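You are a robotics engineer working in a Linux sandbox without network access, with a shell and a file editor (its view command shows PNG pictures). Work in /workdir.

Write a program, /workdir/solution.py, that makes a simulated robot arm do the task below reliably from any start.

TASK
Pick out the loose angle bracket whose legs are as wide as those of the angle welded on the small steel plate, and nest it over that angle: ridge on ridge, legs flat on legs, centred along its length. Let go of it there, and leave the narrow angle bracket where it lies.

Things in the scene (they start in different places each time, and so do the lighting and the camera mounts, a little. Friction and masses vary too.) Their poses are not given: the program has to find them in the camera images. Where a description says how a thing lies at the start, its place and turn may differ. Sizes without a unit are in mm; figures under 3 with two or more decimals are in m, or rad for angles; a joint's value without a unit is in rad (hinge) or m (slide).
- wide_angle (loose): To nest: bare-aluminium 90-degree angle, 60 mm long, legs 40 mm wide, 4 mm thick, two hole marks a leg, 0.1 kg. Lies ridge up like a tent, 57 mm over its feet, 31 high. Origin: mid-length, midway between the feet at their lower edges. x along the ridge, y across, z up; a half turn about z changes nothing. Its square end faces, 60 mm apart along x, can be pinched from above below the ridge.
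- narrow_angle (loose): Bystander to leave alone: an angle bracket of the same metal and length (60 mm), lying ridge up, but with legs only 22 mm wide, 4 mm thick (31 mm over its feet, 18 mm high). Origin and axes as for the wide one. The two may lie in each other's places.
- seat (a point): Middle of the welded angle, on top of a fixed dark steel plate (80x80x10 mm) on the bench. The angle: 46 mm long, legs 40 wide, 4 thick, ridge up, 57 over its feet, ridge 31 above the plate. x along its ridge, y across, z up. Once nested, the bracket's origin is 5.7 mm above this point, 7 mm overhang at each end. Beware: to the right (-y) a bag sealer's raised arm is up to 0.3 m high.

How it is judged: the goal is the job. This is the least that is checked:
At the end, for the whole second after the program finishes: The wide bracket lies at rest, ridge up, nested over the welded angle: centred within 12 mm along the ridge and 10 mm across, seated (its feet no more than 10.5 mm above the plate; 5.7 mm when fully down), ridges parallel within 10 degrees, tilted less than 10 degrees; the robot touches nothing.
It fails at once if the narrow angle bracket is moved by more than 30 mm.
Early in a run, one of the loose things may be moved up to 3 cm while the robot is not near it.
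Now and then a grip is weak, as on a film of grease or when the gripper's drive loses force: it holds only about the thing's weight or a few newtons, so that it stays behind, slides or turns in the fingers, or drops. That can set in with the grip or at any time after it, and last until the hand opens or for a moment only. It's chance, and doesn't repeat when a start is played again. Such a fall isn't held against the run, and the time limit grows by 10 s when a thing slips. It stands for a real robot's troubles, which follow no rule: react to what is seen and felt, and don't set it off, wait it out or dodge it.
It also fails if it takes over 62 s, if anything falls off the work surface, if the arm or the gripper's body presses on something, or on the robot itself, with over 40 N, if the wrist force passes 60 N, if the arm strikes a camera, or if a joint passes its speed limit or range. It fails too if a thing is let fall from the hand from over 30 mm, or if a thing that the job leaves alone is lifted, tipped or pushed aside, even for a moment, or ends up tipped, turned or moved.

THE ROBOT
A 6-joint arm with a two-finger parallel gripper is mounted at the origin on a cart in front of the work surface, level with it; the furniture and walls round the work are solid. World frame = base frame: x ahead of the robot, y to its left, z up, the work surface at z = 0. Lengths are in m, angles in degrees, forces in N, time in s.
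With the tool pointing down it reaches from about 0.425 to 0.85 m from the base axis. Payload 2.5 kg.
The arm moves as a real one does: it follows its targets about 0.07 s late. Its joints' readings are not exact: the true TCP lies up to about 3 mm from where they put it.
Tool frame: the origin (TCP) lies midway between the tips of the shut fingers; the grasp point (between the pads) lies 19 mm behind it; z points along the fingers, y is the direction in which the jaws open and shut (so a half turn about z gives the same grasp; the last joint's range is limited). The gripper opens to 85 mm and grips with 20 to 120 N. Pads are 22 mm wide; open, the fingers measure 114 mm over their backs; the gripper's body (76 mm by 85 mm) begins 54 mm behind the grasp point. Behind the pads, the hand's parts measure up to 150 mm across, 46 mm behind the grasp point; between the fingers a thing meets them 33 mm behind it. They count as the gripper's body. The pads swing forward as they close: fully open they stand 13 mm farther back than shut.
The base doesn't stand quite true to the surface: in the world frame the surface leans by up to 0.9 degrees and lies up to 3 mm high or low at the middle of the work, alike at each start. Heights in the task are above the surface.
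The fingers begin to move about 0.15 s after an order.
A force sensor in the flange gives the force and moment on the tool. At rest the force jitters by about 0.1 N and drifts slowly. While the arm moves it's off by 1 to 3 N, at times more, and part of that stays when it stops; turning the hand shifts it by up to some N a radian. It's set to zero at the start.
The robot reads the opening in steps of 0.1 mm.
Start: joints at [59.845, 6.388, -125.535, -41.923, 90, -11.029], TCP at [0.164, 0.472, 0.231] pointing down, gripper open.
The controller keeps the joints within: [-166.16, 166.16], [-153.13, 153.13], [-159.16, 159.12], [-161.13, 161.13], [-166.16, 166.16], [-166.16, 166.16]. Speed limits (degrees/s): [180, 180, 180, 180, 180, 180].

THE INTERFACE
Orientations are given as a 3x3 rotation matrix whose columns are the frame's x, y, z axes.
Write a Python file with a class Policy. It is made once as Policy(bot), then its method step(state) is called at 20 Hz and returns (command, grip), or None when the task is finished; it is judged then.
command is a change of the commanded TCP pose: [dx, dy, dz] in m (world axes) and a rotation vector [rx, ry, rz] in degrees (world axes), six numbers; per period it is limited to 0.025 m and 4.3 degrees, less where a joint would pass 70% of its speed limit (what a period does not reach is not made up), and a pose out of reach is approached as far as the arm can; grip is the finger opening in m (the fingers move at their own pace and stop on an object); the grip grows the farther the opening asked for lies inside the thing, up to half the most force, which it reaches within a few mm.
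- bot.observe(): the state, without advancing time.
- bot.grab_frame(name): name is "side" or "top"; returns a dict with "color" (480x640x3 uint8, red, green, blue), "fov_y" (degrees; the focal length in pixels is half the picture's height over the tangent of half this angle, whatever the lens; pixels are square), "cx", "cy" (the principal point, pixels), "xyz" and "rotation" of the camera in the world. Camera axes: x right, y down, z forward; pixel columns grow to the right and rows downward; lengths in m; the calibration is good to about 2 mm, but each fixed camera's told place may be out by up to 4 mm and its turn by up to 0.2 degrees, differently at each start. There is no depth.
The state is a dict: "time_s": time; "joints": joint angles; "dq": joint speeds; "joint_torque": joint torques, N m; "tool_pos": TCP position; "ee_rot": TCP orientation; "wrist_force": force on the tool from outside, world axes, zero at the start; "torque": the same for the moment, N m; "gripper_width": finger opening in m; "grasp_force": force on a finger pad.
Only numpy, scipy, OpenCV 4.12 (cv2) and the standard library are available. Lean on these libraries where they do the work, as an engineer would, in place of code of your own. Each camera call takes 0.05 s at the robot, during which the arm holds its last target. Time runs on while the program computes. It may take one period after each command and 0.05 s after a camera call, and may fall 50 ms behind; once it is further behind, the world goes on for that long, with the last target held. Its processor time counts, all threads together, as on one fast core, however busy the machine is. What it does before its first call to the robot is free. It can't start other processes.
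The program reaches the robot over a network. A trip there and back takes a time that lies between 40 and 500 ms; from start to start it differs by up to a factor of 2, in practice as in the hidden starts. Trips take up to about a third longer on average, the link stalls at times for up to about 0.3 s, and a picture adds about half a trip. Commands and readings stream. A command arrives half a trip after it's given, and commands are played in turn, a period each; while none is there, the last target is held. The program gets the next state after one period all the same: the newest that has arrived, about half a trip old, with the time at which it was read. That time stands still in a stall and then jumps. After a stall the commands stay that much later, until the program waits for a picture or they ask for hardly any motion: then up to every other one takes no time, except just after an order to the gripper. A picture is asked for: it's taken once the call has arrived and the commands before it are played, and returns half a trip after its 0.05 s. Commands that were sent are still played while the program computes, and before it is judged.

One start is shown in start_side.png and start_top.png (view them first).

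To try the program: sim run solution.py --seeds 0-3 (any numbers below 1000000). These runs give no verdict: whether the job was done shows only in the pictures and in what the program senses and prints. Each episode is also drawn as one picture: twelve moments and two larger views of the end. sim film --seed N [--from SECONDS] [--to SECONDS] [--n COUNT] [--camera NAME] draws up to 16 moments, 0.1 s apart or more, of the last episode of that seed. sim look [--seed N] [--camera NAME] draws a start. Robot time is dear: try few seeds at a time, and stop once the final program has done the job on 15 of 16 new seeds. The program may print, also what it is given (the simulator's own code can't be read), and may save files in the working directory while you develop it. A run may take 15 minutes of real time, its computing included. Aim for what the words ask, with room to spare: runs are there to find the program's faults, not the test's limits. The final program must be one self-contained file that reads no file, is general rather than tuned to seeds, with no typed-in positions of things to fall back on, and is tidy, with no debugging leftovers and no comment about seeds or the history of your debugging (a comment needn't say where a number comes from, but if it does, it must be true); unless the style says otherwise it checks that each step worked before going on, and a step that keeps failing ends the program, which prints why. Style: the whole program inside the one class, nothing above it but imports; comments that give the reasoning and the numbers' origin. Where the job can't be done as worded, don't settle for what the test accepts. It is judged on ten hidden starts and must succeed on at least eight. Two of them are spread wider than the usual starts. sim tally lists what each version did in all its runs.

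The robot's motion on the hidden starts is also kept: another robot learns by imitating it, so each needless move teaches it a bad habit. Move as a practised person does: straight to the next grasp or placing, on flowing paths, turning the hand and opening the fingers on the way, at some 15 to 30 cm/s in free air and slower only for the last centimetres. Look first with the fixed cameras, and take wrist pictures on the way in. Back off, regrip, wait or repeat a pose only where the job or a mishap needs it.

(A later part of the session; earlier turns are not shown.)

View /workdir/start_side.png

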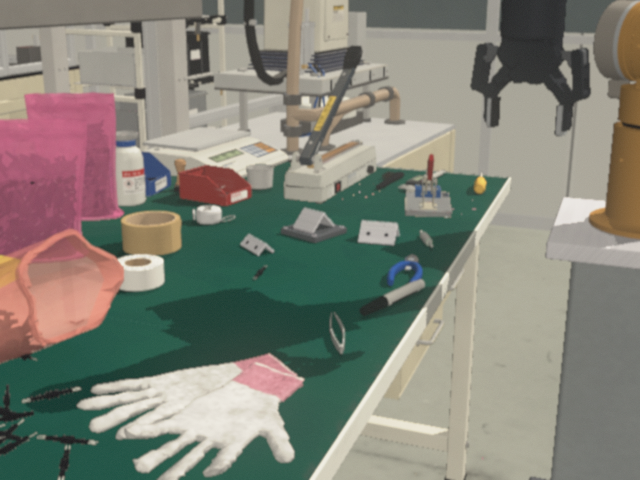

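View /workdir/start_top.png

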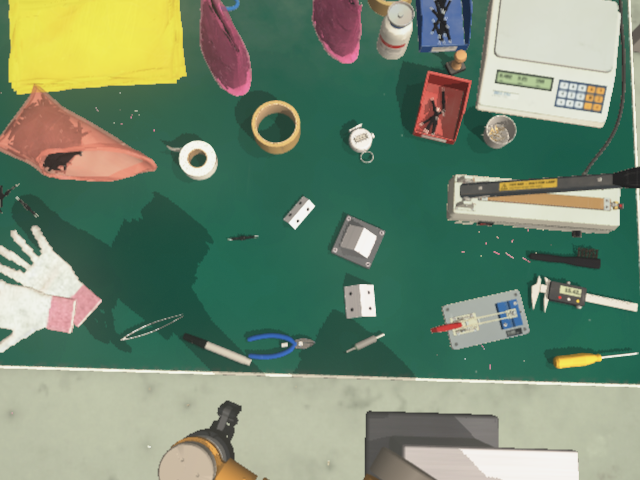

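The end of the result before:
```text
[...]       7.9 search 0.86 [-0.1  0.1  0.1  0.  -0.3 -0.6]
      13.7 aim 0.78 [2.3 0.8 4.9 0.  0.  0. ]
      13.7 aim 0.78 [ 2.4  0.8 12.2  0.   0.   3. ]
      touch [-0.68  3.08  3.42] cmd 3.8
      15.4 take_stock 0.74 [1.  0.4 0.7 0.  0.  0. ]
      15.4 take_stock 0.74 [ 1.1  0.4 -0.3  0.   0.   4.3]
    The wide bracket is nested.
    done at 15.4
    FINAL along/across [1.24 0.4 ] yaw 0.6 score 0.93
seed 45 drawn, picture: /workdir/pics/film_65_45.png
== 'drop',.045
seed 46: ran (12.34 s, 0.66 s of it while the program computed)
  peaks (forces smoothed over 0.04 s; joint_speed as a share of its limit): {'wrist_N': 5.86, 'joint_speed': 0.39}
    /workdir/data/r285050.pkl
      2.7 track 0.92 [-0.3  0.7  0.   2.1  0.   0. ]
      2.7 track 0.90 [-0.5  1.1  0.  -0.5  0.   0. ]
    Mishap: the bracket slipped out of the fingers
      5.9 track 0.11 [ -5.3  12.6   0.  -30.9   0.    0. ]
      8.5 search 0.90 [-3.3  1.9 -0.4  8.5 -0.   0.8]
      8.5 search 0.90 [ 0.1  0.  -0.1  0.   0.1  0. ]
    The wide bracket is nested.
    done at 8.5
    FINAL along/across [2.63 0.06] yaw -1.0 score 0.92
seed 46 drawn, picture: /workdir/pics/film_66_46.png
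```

```bash
cd /workdir; sim run solution.py --seeds 100-115 > dev/final.txt; grep -v -e printed: -e drawn dev/final.txt | sed 's/(forces smoothed.*limit)//' | paste - - - | cut -c1-220; python3 - <<'E'
import re,cv2,numpy as np
fs=re.findall(r'picture: (\S+)',open('dev/final.txt').read())
T=[]
for f in fs:
    im=cv2.imread(f);T.append(cv2.resize(im[675+160:675+280,600+220:600+410],None,fx=2.5,fy=2.5,interpolation=cv2.INTER_CUBIC))
cv2.imwrite('dev/z.png',np.vstack([np.hstack(T[i:i+4]) for i in range(0,16,4)]))
E
sed -n 1,300p solution.py; awk 'length>115' solution.py
```

View /workdir/dev/z.png

```text
seed 100: ran (10.76 s, 0.21 s of it while the program computed)	  peaks : {'wrist_N': 12.74, 'joint_speed': 0.38}	    The wide bracket is nested.
seed 101: ran (10.57 s, 0.16 s of it while the program computed)	  peaks : {'wrist_N': 9.18, 'joint_speed': 0.48}	    The wide bracket is nested.
seed 102: ran (10.18 s, 0.17 s of it while the program computed)	  peaks : {'wrist_N': 14.07, 'joint_speed': 0.49}	    The wide bracket is nested.
seed 103: ran (9.85 s, 0.16 s of it while the program computed)	  peaks : {'wrist_N': 16.08, 'joint_speed': 0.34}	    The wide bracket is nested.
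seed 104: ran (9.37 s, 0.17 s of it while the program computed)	  peaks : {'wrist_N': 15.09, 'joint_speed': 0.41}	    The wide bracket is nested.
seed 105: ran (11.79 s, 0.15 s of it while the program computed)	  peaks : {'wrist_N': 13.62, 'joint_speed': 0.43}	    The wide bracket is nested.
seed 106: ran (14.27 s, 0.2 s of it while the program computed)	  peaks : {'wrist_N': 14.2, 'joint_speed': 0.47}	    Mishap: the bracket slipped out of the fingers
    The wide bracket is nested.	seed 107: ran (10.15 s, 0.18 s of it while the program computed)	  peaks : {'wrist_N': 9.17, 'joint_speed': 0.54}
    The wide bracket is nested.	seed 108: ran (9.69 s, 0.17 s of it while the program computed)	  peaks : {'wrist_N': 12.74, 'joint_speed': 0.29}
    The wide bracket is nested.	seed 109: ran (9.56 s, 0.16 s of it while the program computed)	  peaks : {'wrist_N': 8.63, 'joint_speed': 0.26}
    The wide bracket is nested.	seed 110: ran (9.72 s, 0.17 s of it while the program computed)	  peaks : {'wrist_N': 9.09, 'joint_speed': 0.55}
    The wide bracket is nested.	seed 111: ran (9.69 s, 0.16 s of it while the program computed)	  peaks : {'wrist_N': 11.85, 'joint_speed': 0.28}
    The wide bracket is nested.	seed 112: ran (9.58 s, 0.13 s of it while the program computed)	  peaks : {'wrist_N': 19.57, 'joint_speed': 0.42}
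    The wide bracket is nested.	seed 113: ran (9.43 s, 0.21 s of it while the program computed)	  peaks : {'wrist_N': 11.02, 'joint_speed': 0.32}
    The wide bracket is nested.	seed 114: ran (9.72 s, 0.17 s of it while the program computed)	  peaks : {'wrist_N': 11.69, 'joint_speed': 0.32}
    The wide bracket is nested.	seed 115: ran (9.64 s, 0.15 s of it while the program computed)	  peaks : {'wrist_N': 7.88, 'joint_speed': 0.46}
    The wide bracket is nested.	16 run	
import cv2
import numpy as np
from scipy.spatial.transform import Rotation
from scipy.stats import qmc


class Policy:
    """Nest the wide angle bracket over the welded angle.

    The parts are found by fitting 3-D outlines to the camera pictures. The bracket is pinched
    by its end faces, aimed once more above the seat, set down by touch and checked by eye.

    A pose is [x, y, z, yaw, pitch, roll] in m and rad, with x along the ridge and z up. An
    angle's pose is that of its pinch point and the hand's is that of its grasp point, so a
    bracket that is held properly has the same pose as the hand.
    """

    DT = 0.05            # control period
    GRASP_POINT = 0.019  # behind the TCP
    START_TCP = np.array([0.164, 0.472, 0.231])
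    # Pinch point above an angle's feet. The fingertips then cover all of the apex that a 22 mm
    # pad can reach and stay about 10 mm off the bench, whose height may be out by 8 mm.
    PINCH = 0.024
    PLATE = 0.010        # thickness of the steel plate
    NEST = 0.0057        # nested bracket above the welded angle
    # Waiting height above a grasp or the seat: the side camera sees under the fingers, and a
    # carried bracket clears the welded ridge by 25 mm, more than it can sag in the pads.
    HOVER = 0.050
    OPEN, SHUT = 0.085, 0.050  # SHUT is 10 mm inside the bracket, which gives the full grip
    EMPTY, CLEAR = 0.053, 0.064  # the held bracket reads 58 to 60 mm, between these two
    PATIENCE = 50        # periods allowed to the fingers, which need about 12 with the link's delay
    SPEED, TURN = 0.32, np.radians(75)  # peak rates; the controller caps turns at 86 degrees/s
    ATTEMPTS = 5
    # Tool axes in the hand's frame: the jaws open along the ridge and the fingers point down.
    TOOL_AXES = np.array([[0, 1, 0], [1, 0, 0], [0, 0, -1.0]])
    UP = np.array([0, 0, 1.0, 0, 0, 0])
    ROLL = np.array([0, 0, 0, 0, 0, 1.0])

    class Mishap(Exception):
        """A step did not work; the bracket has to be found and picked again."""

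    class Stuck(Exception):
        """The job cannot go on."""

    def __init__(self, bot):
        self.bot = bot
        self.wide = [self.angle_model(0.060, 0.040, holes=True)]
        self.narrow = [self.angle_model(0.060, 0.022, holes=True)]
        self.welded = [self.angle_model(0.046, 0.040, holes=False)]
        plate = [(-0.04, 0), (0.04, 0), (0.04, -self.PLATE), (-0.04, -self.PLATE)]
        self.fixture = self.welded + [self.prism(plate, 0.080)]
        self.spread = 2 * qmc.Sobol(6, seed=0).random(4096) - 1
        self.grip = self.OPEN
        self.script = self.job()

    def step(self, state):
        self.state = state
        try:
            return next(self.script, None)
        except self.Stuck as reason:
            print("Stopped:", reason)
            return None

    # ------------------------------------------------------------------ the job

    def job(self):
        # Commands add up from the controller's first target, the stated start pose. The reading
        # will not do for that: until it first moves, the arm hangs about 7 mm short of its target.
        self.hand = self.home = np.r_[self.START_TCP + [0, 0, self.GRASP_POINT], self.measured_hand()[3], 0, 0]
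        self.home_wrist = np.radians(self.state["joints"][5])
        if np.linalg.norm(self.state["tool_pos"] - self.START_TCP) > 0.02:
            raise self.Stuck("the arm is not at its start pose")

        bracket = self.survey()
        for attempt in range(self.ATTEMPTS):
            bracket, nested = self.choose_turns(bracket)
            placed = False
            try:
                yield from self.follow(self.path(bracket + self.HOVER * self.UP))
                if attempt == 0:
                    bracket = self.look_again(bracket)
                if self.is_nested(bracket, along=0.024):  # any farther out it would tip off the end
                    yield from self.slide_home(bracket, nested)
                else:
                    shallow = yield from self.pick(bracket)
                    yield from self.carry(nested + self.HOVER * self.UP)
                    yield from self.set_down(self.aim(bracket, nested, shallow))
                placed = True
            except self.Mishap as mishap:
                print("Mishap:", mishap)
            yield from self.let_go()
            bracket = yield from self.take_stock(nested if placed else bracket, placed)
            if self.is_nested(bracket):
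                print("The wide bracket is nested.")
                return
        raise self.Stuck(f"the bracket is not nested after {self.ATTEMPTS} attempts")

    def survey(self):
        """Find the seat and both brackets, reconcile the cameras and return the wide bracket."""
        # From above the seat scores 0.8 or more, a bracket 0.95 or more, and clutter up to 0.55.
        for _ in range(3):
            top, side = self.picture("top"), self.picture("side")
            spots = self.bright_spots(top)
            seat, seat_score = self.find(self.fixture, top, spots, self.PLATE)
            bracket, wide_score = self.find(self.wide, top, spots, 0)
            bystander, narrow_score = self.find(self.narrow, top, spots, 0)
            if seat_score < 0.65 or min(wide_score, narrow_score) < 0.75:
                continue
            # Each camera may be out by about 9 mm at the bench. Measure where the side camera
            # sees the parts, so that its later pictures can be read as changes from these. The
            # seat gets a shift of its own because the bench leans.
            self.sideways = np.r_[side["axes"][:, 0], 0, 0, 0]
            ranges = np.array([0.02 * self.sideways, 0.015 * self.UP])
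            gaps = [self.fit(parts, [side], pose, ranges) for parts, pose in
                    ((self.wide, bracket), (self.narrow, bystander))]
            gap, gap_score = gaps[0][0] - bracket, gaps[0][1]
            if gap_score < 0.6:  # partly hidden; the other bracket shows nearly the same shift
                gap, gap_score = gaps[1][0] - bystander, gaps[1][1]
            if gap_score > 0.6:
                break
        else:
            raise self.Stuck("cannot make out the seat and both brackets")
        seen, _ = self.fit(self.welded, [side], seat + gap, [0.002 * self.sideways, 0.004 * self.UP])
        # Both cameras measure the sideways direction about equally well: split the difference.
        self.top_shift = -(gap @ self.sideways) / 2 * self.sideways
        self.side_shift, self.seat_shift = gap + self.top_shift, seen - seat + self.top_shift
        self.seat, self.bystander = seat - self.top_shift, bystander - self.top_shift
        return bracket - self.top_shift

    def choose_turns(self, bracket):
        """Of the equivalent half turns for picking and placing, take those that turn least."""
        def wrist(pose):
            # The last joint takes up the base's swing, less the hand's own turn.
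            swing = np.arctan2(pose[1], pose[0]) - np.arctan2(self.home[1], self.home[0])
            return self.home_wrist + swing - (pose[3] - self.home[3])

        picks, places = ([turned for turned in (self.half_turns(pose, n) for n in range(-3, 4))
                          if abs(wrist(turned)) < np.radians(150)]  # its range is 166 degrees
                         for pose in (bracket, self.seat + self.NEST * self.UP))
        # A turn with the bracket in hand counts more: it turns camera error into a miss across the seat.
        return min(((a, b) for a in picks for b in places),
                   key=lambda pair: abs(pair[0][3] - self.hand[3]) + 3 * abs(pair[1][3] - pair[0][3]))

    def look_again(self, bracket):
        """Either bracket may have been moved by 3 cm. The hand now hides them from above."""
        side = self.picture("side", self.side_shift)
        bystander = self.track(self.narrow, side, self.bystander, 0.035)
        if bystander is not None:
            self.bystander = bystander
        seen = self.track(self.wide, side, bracket, 0.035)
        if seen is None:
            raise self.Mishap("the bracket is no longer where it was seen")
        # The side view is good to about 2 mm and 3 degrees; within that, trust the top view.
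        return bracket if np.all(np.abs(seen - bracket)[:4] < [0.002, 0.002, 0.002, 0.06]) else seen

    def pick(self, bracket):
        """Pinch the end faces. Returns how far above the pinch point the pads had to stay."""
        self.grip, shallow = self.room_for_fingers(bracket)
        rest = self.state["wrist_force"]
        poses = self.descent(bracket + shallow * self.UP, 0.15)
        for i, pose in enumerate(poses):
            if len(poses) - i <= 3:  # the fingers start three periods after the order
                self.grip = self.SHUT
            yield self.command(pose)
            self.check_free(rest)
        for _ in range(3):
            if (yield from self.close_fingers(rest)):
                return shallow
            print("The grip feels weak: gripping again.")
            yield from self.open_fingers(0.070)
        raise self.Mishap("no firm grip on the end faces")

    def close_fingers(self, rest):
        """Close on the bracket and tell whether the grip is firm."""
        self.grip = self.SHUT
        met = np.inf
        for _ in range(self.PATIENCE):
            yield self.command(self.hand)
            self.check_free(rest)
            if self.holding():
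                # A sound grip is up to its 60 N within a period or two of meeting the metal.
                met = min(met, self.state["time_s"])
                firm = self.state["grasp_force"] > 30
                if firm or self.state["time_s"] > met + 0.2:
                    return firm
            elif self.state["gripper_width"] < self.EMPTY:
                raise self.Mishap("the fingers closed on nothing")
        raise self.Mishap("the fingers do not close on the end faces")

    def open_fingers(self, opening):
        self.grip = opening
        for _ in range(self.PATIENCE):
            yield self.command(self.hand)
            if self.state["gripper_width"] > self.CLEAR:
                return
        raise self.Stuck("the fingers do not open")

    def room_for_fingers(self, bracket):
        """Opening and extra height at which the fingertips clear the fixture and the bystander."""
        for opening in (self.OPEN, 0.072):
            # The strip swept by each tip: 22 mm wide, from the end face to the finger's back,
            # about 14 mm under the grasp point when closed on the bracket.
            reach = np.linspace(0.030, opening / 2 + 0.015, 8)
            tips = [(end * x, y, -0.014) for end in (-1, 1) for x in reach for y in np.linspace(-0.011, 0.011, 5)]
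            tips = bracket[:3] + self.rotation(bracket).apply(tips)
            shallow = 0.0
            # Half length, half width and top of each obstacle, and the slope of its flanks.
            for pose, length, width, top, slope in ((self.seat, 0.040, 0.040, self.PLATE, 0),
                                                    (self.seat, 0.023, 0.029, self.PLATE + 0.031, 1),
                                                    (self.bystander, 0.030, 0.016, 0.018, 1)):
                x, y, _ = np.abs(self.rotation(pose).inv().apply(tips - pose[:3])).T
                over = (x < length + 0.003) & (y < width + 0.003)
                shallow = np.max(top - slope * y + 0.005 - tips[:, 2], where=over, initial=shallow)
            if shallow <= 0.013:  # leaves 8 mm of the apex between the pads
                return opening, shallow
        raise self.Stuck("no room for the fingers at the bracket's ends")

    def check_free(self, rest):
        # 15 N is well above the sensor's error in motion (about 3 N).
        # The pads give a jolt of that size when they meet the bracket, so look only while open.
        if self.state["gripper_width"] > self.CLEAR and self.state["wrist_force"][2] - rest[2] > 15:
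            raise self.Mishap("a finger came down on something")

    def holding(self):
        return self.EMPTY <= self.state["gripper_width"] <= self.CLEAR

    def carry(self, goal):
        """Lift and cross in one sweep; the crossing starts when the lift is half done."""
        above = self.hand + max(goal[2] - self.hand[2], 0) * self.UP
        rise = self.path(above, speed=0.2)
        poses = self.blend(rise, self.path(goal, start=above), len(rise) // 2)
        poses = np.vstack([poses, goal, goal])  # two periods for the arm to catch up before the picture
        for pose in poses:
            stride = pose - self.hand
            yield self.command(pose)
            if not self.holding():
                for share in (0.8, 0.6, 0.4, 0.2):  # brake smoothly
                    yield self.command(self.hand + share * stride)
                raise self.Mishap("the bracket slipped out of the fingers")

    def aim(self, picked, nested, shallow):
        """See how the bracket hangs above the seat and return the hand pose that nests it."""
        side = self.picture("side", self.seat_shift)
        self.state = self.bot.observe()
        if not self.holding():
            raise self.Mishap("the bracket slipped out above the seat")
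        hand = np.r_[self.measured_hand()[:3], self.hand[3:]]
        expected = hand - shallow * self.UP
        # In a weak grip it may have sunk by up to 20 mm or turned about its ridge.
        seen, score = self.plainer(
            self.fit(self.wide, [side], expected, [0.012 * self.sideways, 0.006 * self.UP]),
            self.fit(self.wide, [side], hand - 0.008 * self.UP,
                     [0.012 * self.sideways, 0.014 * self.UP, 0.7 * self.ROLL], n=1024))
        if score < 0.44:  # an empty hand scores up to 0.36: go by the joints, and by touch
            seen = expected
        # The camera shows only the sideways part of the miss. An unknown offset e between the
        # pictures and the arm causes the miss `effect @ e`, because the part of e across the
        # bracket was taken along in the grip. Take the likeliest miss that fits what is seen.
        across = [np.array([-np.sin(pose[3]), np.cos(pose[3])]) for pose in (picked, nested)]
        effect = np.eye(2) - np.outer(across[1], across[0])
        covariance = effect @ effect.T + 0.1 * np.eye(2)
        u, offset = self.sideways[:2], seen - hand
        miss = np.r_[covariance @ u / (u @ covariance @ u) * (offset[:2] @ u), offset[2]]
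        goal = nested - offset[5] * self.ROLL
        goal[:3] -= (self.rotation(goal) * self.rotation(hand).inv()).apply(miss)
        return goal

    def set_down(self, goal):
        """Lower the bracket until the seat is felt."""
        # Seated, the arm pushes back with about 13 N/mm, and a touch takes 0.35 s to act on.
        # So the last 3 mm go at 6 mm/s, and never more than 3 mm beyond the expected height.
        rest = self.state["wrist_force"]
        creep = goal + np.arange(0.003, -0.003, -0.006 * self.DT)[:, None] * self.UP
        for pose in np.vstack([self.descent(creep[0], 0.12), creep[1:]]):
            yield self.command(pose)
            if not self.holding():
                raise self.Mishap("the bracket slipped out on the way down")
            height = self.measured_hand()[2]
            # While the arm is still fast its force reading is out by a few N.
            if self.state["wrist_force"][2] - rest[2] > (3.5 if height < goal[2] + 0.004 else 10):
                # Take back the travel ordered since the touch.
                yield self.command(self.hand + (height - self.hand[2]) * self.UP)
                return

    def slide_home(self, bracket, nested):
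        """Centre a bracket that has fallen astride the welded angle, by pushing it with the jaws."""
        # Straddle the bracket's far end and the bare end of the welded angle, which is 7 mm shorter.
        ridge = self.ridge(nested)
        offset = (bracket - nested) @ ridge
        rest = self.state["wrist_force"]
        straddle = nested + (offset + np.copysign(0.007, offset)) / 2 * ridge
        for pose in np.vstack([self.descent(straddle, 0.06), self.path(nested, 0.04, start=straddle)]):
            yield self.command(pose)
            self.check_free(rest)
        yield from self.close_fingers(rest)

    def let_go(self):
        """Open the fingers, and rise clear if the hand is low."""
        yield from self.open_fingers(self.OPEN)
        rise = min(self.seat[2] + self.NEST + self.HOVER - self.hand[2], self.HOVER)
```

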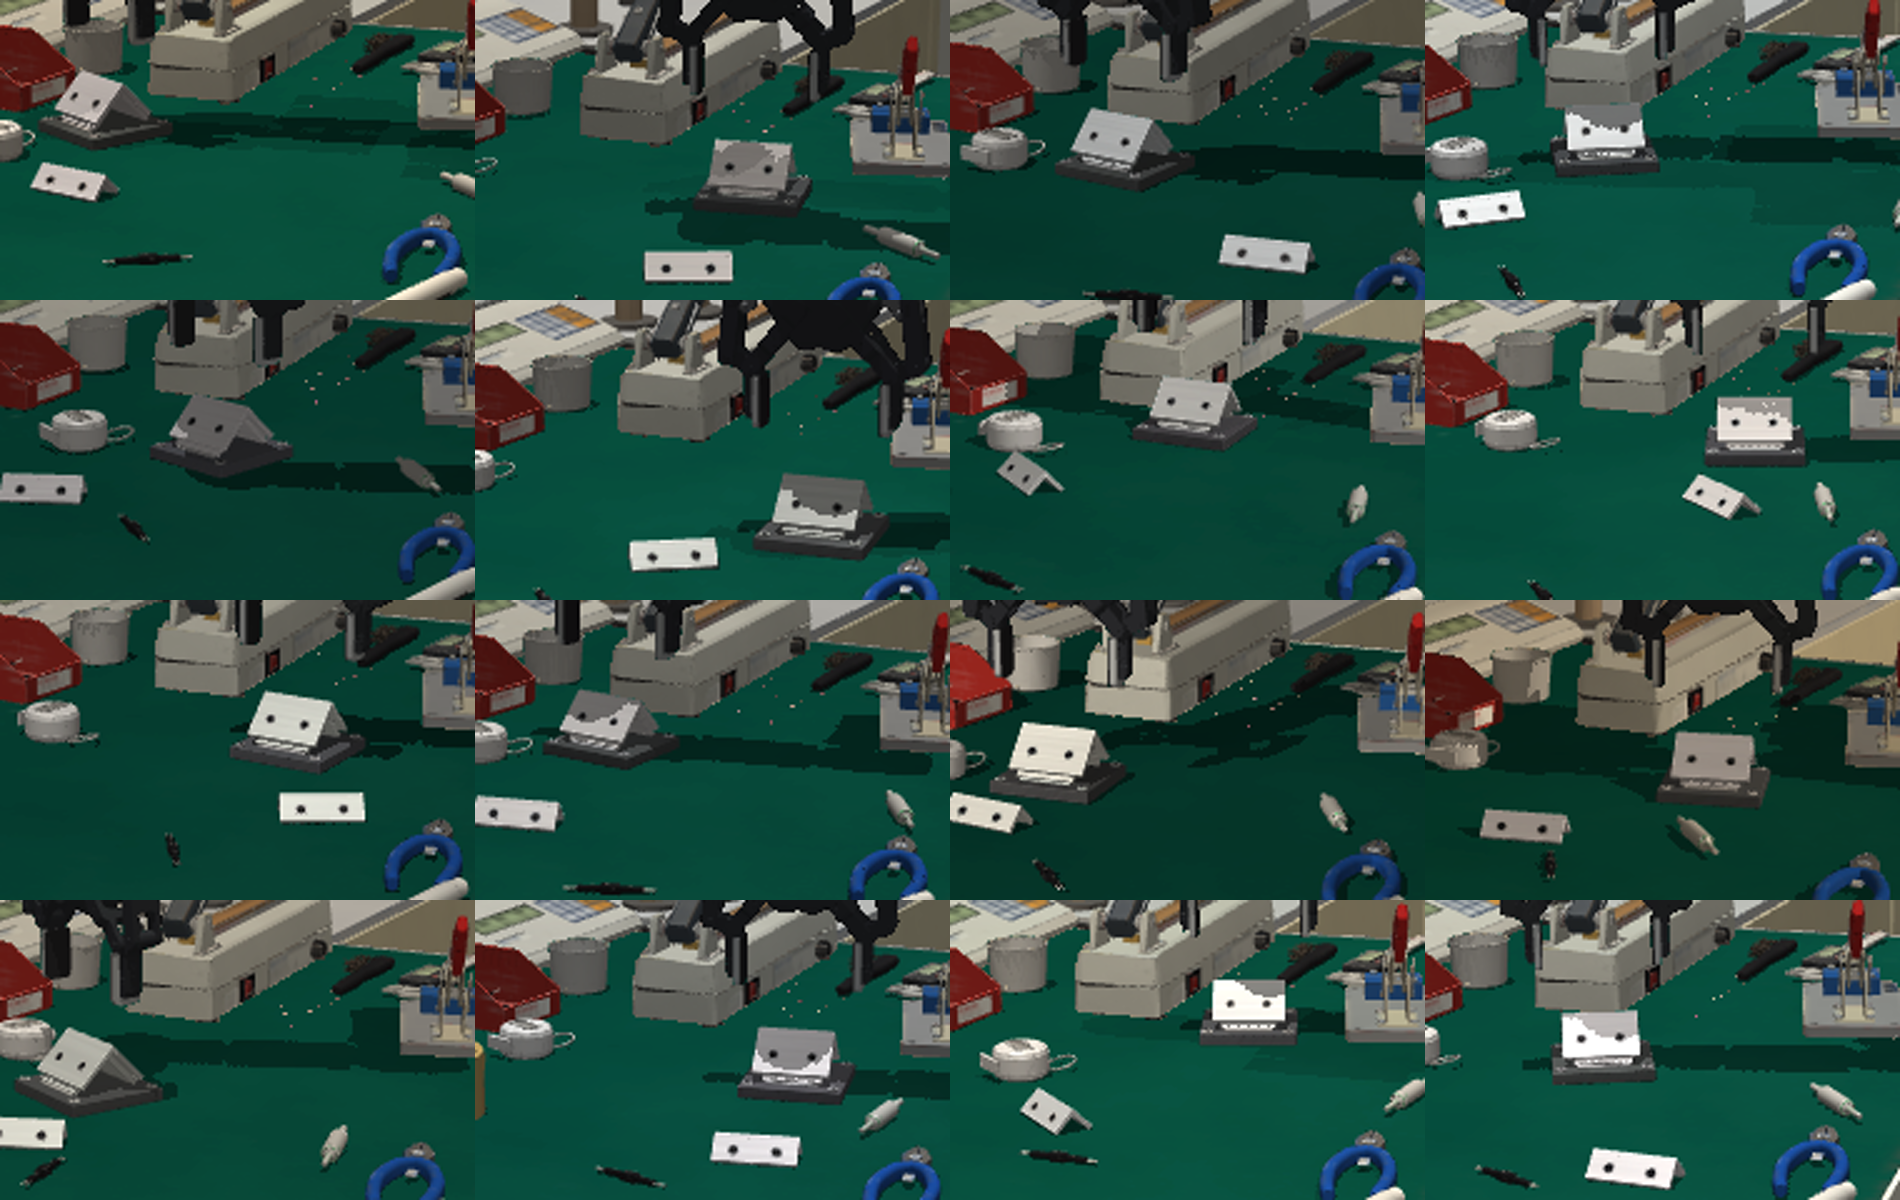

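```bash
cd /workdir; sim tally | tail -8; cp solution.py dev/tested.py; sed -i "s/and the bare end of the welded angle, which is 7 mm shorter\./and the welded angle's bare end (half lengths 30 and 23 mm)./" solution.py; python3 -c "
import ast;print(ast.dump(ast.parse(open('solution.py').read()))==ast.dump(ast.parse(open('dev/tested.py').read())))"; sim film --seed 106 --from 3.5 --to 9 --n 12
```

```bash
cd /workdir; sleep 8; ls -t pics/part* | head -1 | xargs -I{} cp {} dev/z.png; ls -t pics/part*
```

View /workdir/dev/z.png

```text
version 20, dev/runf.py: 1 runs, on seeds 41; peak wrist force 4 N, highest fall 0 mm, largest shift of a thing to be left alone 0 mm
version 21, dev/runf.py: 1 runs, on seeds 42; peak wrist force 10 N, highest fall 0 mm, largest shift of a thing to be left alone 0 mm
version 22, dev/runf.py: 2 runs, on seeds 35,44; peak wrist force 11 N, highest fall 23 mm, largest shift of a thing to be left alone 0 mm
version 23, dev/runf.py: 1 runs, on seeds 43; peak wrist force 5 N, highest fall 22 mm, largest shift of a thing to be left alone 0 mm
version 24, dev/runf.py: 1 runs, on seeds 43; peak wrist force 6 N, highest fall 22 mm, largest shift of a thing to be left alone 0 mm
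version 25, dev/runf.py: 1 runs, on seeds 45; peak wrist force 9 N, highest fall 23 mm, largest shift of a thing to be left alone 0 mm
version 26, dev/runf.py: 1 runs, on seeds 46; peak wrist force 6 N, highest fall 32 mm, largest shift of a thing to be left alone 0 mm
version 27, solution.py as it stands: 16 runs, on seeds 100-115; peak wrist force 20 N, highest fall 1 mm, largest shift of a thing to be left alone 0 mm
True
picture: /workdir/pics/part_1_106.png
```

```text
pics/part_1_106.png
pics/part_0_35.png
```

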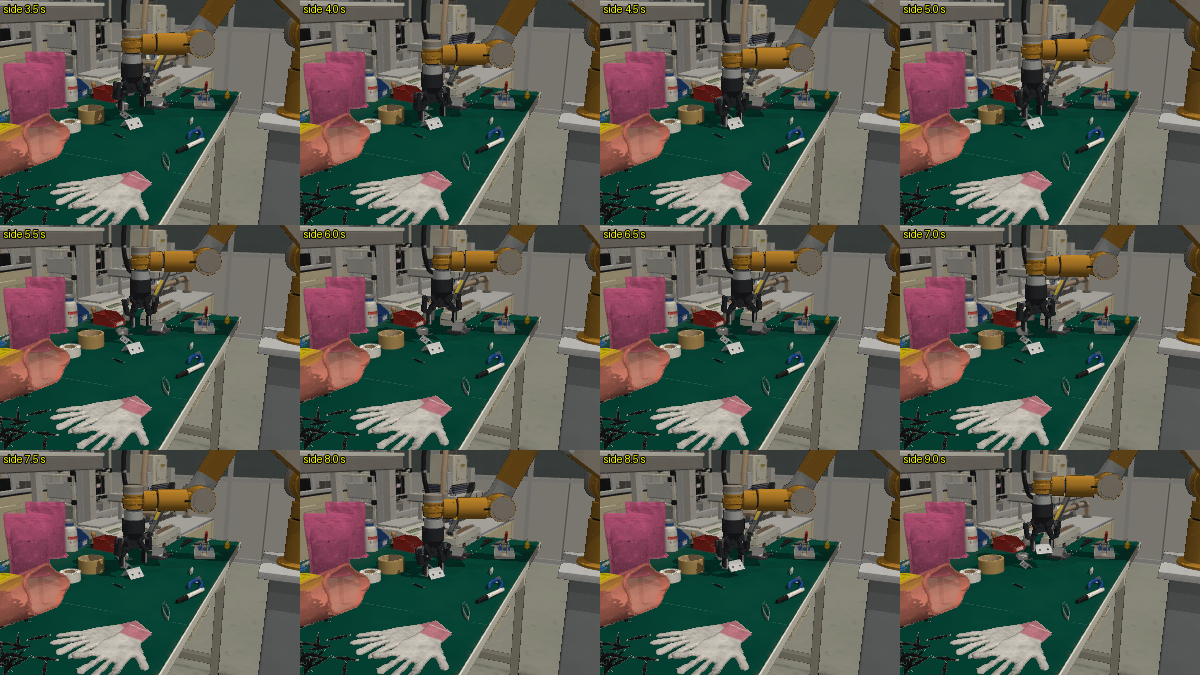

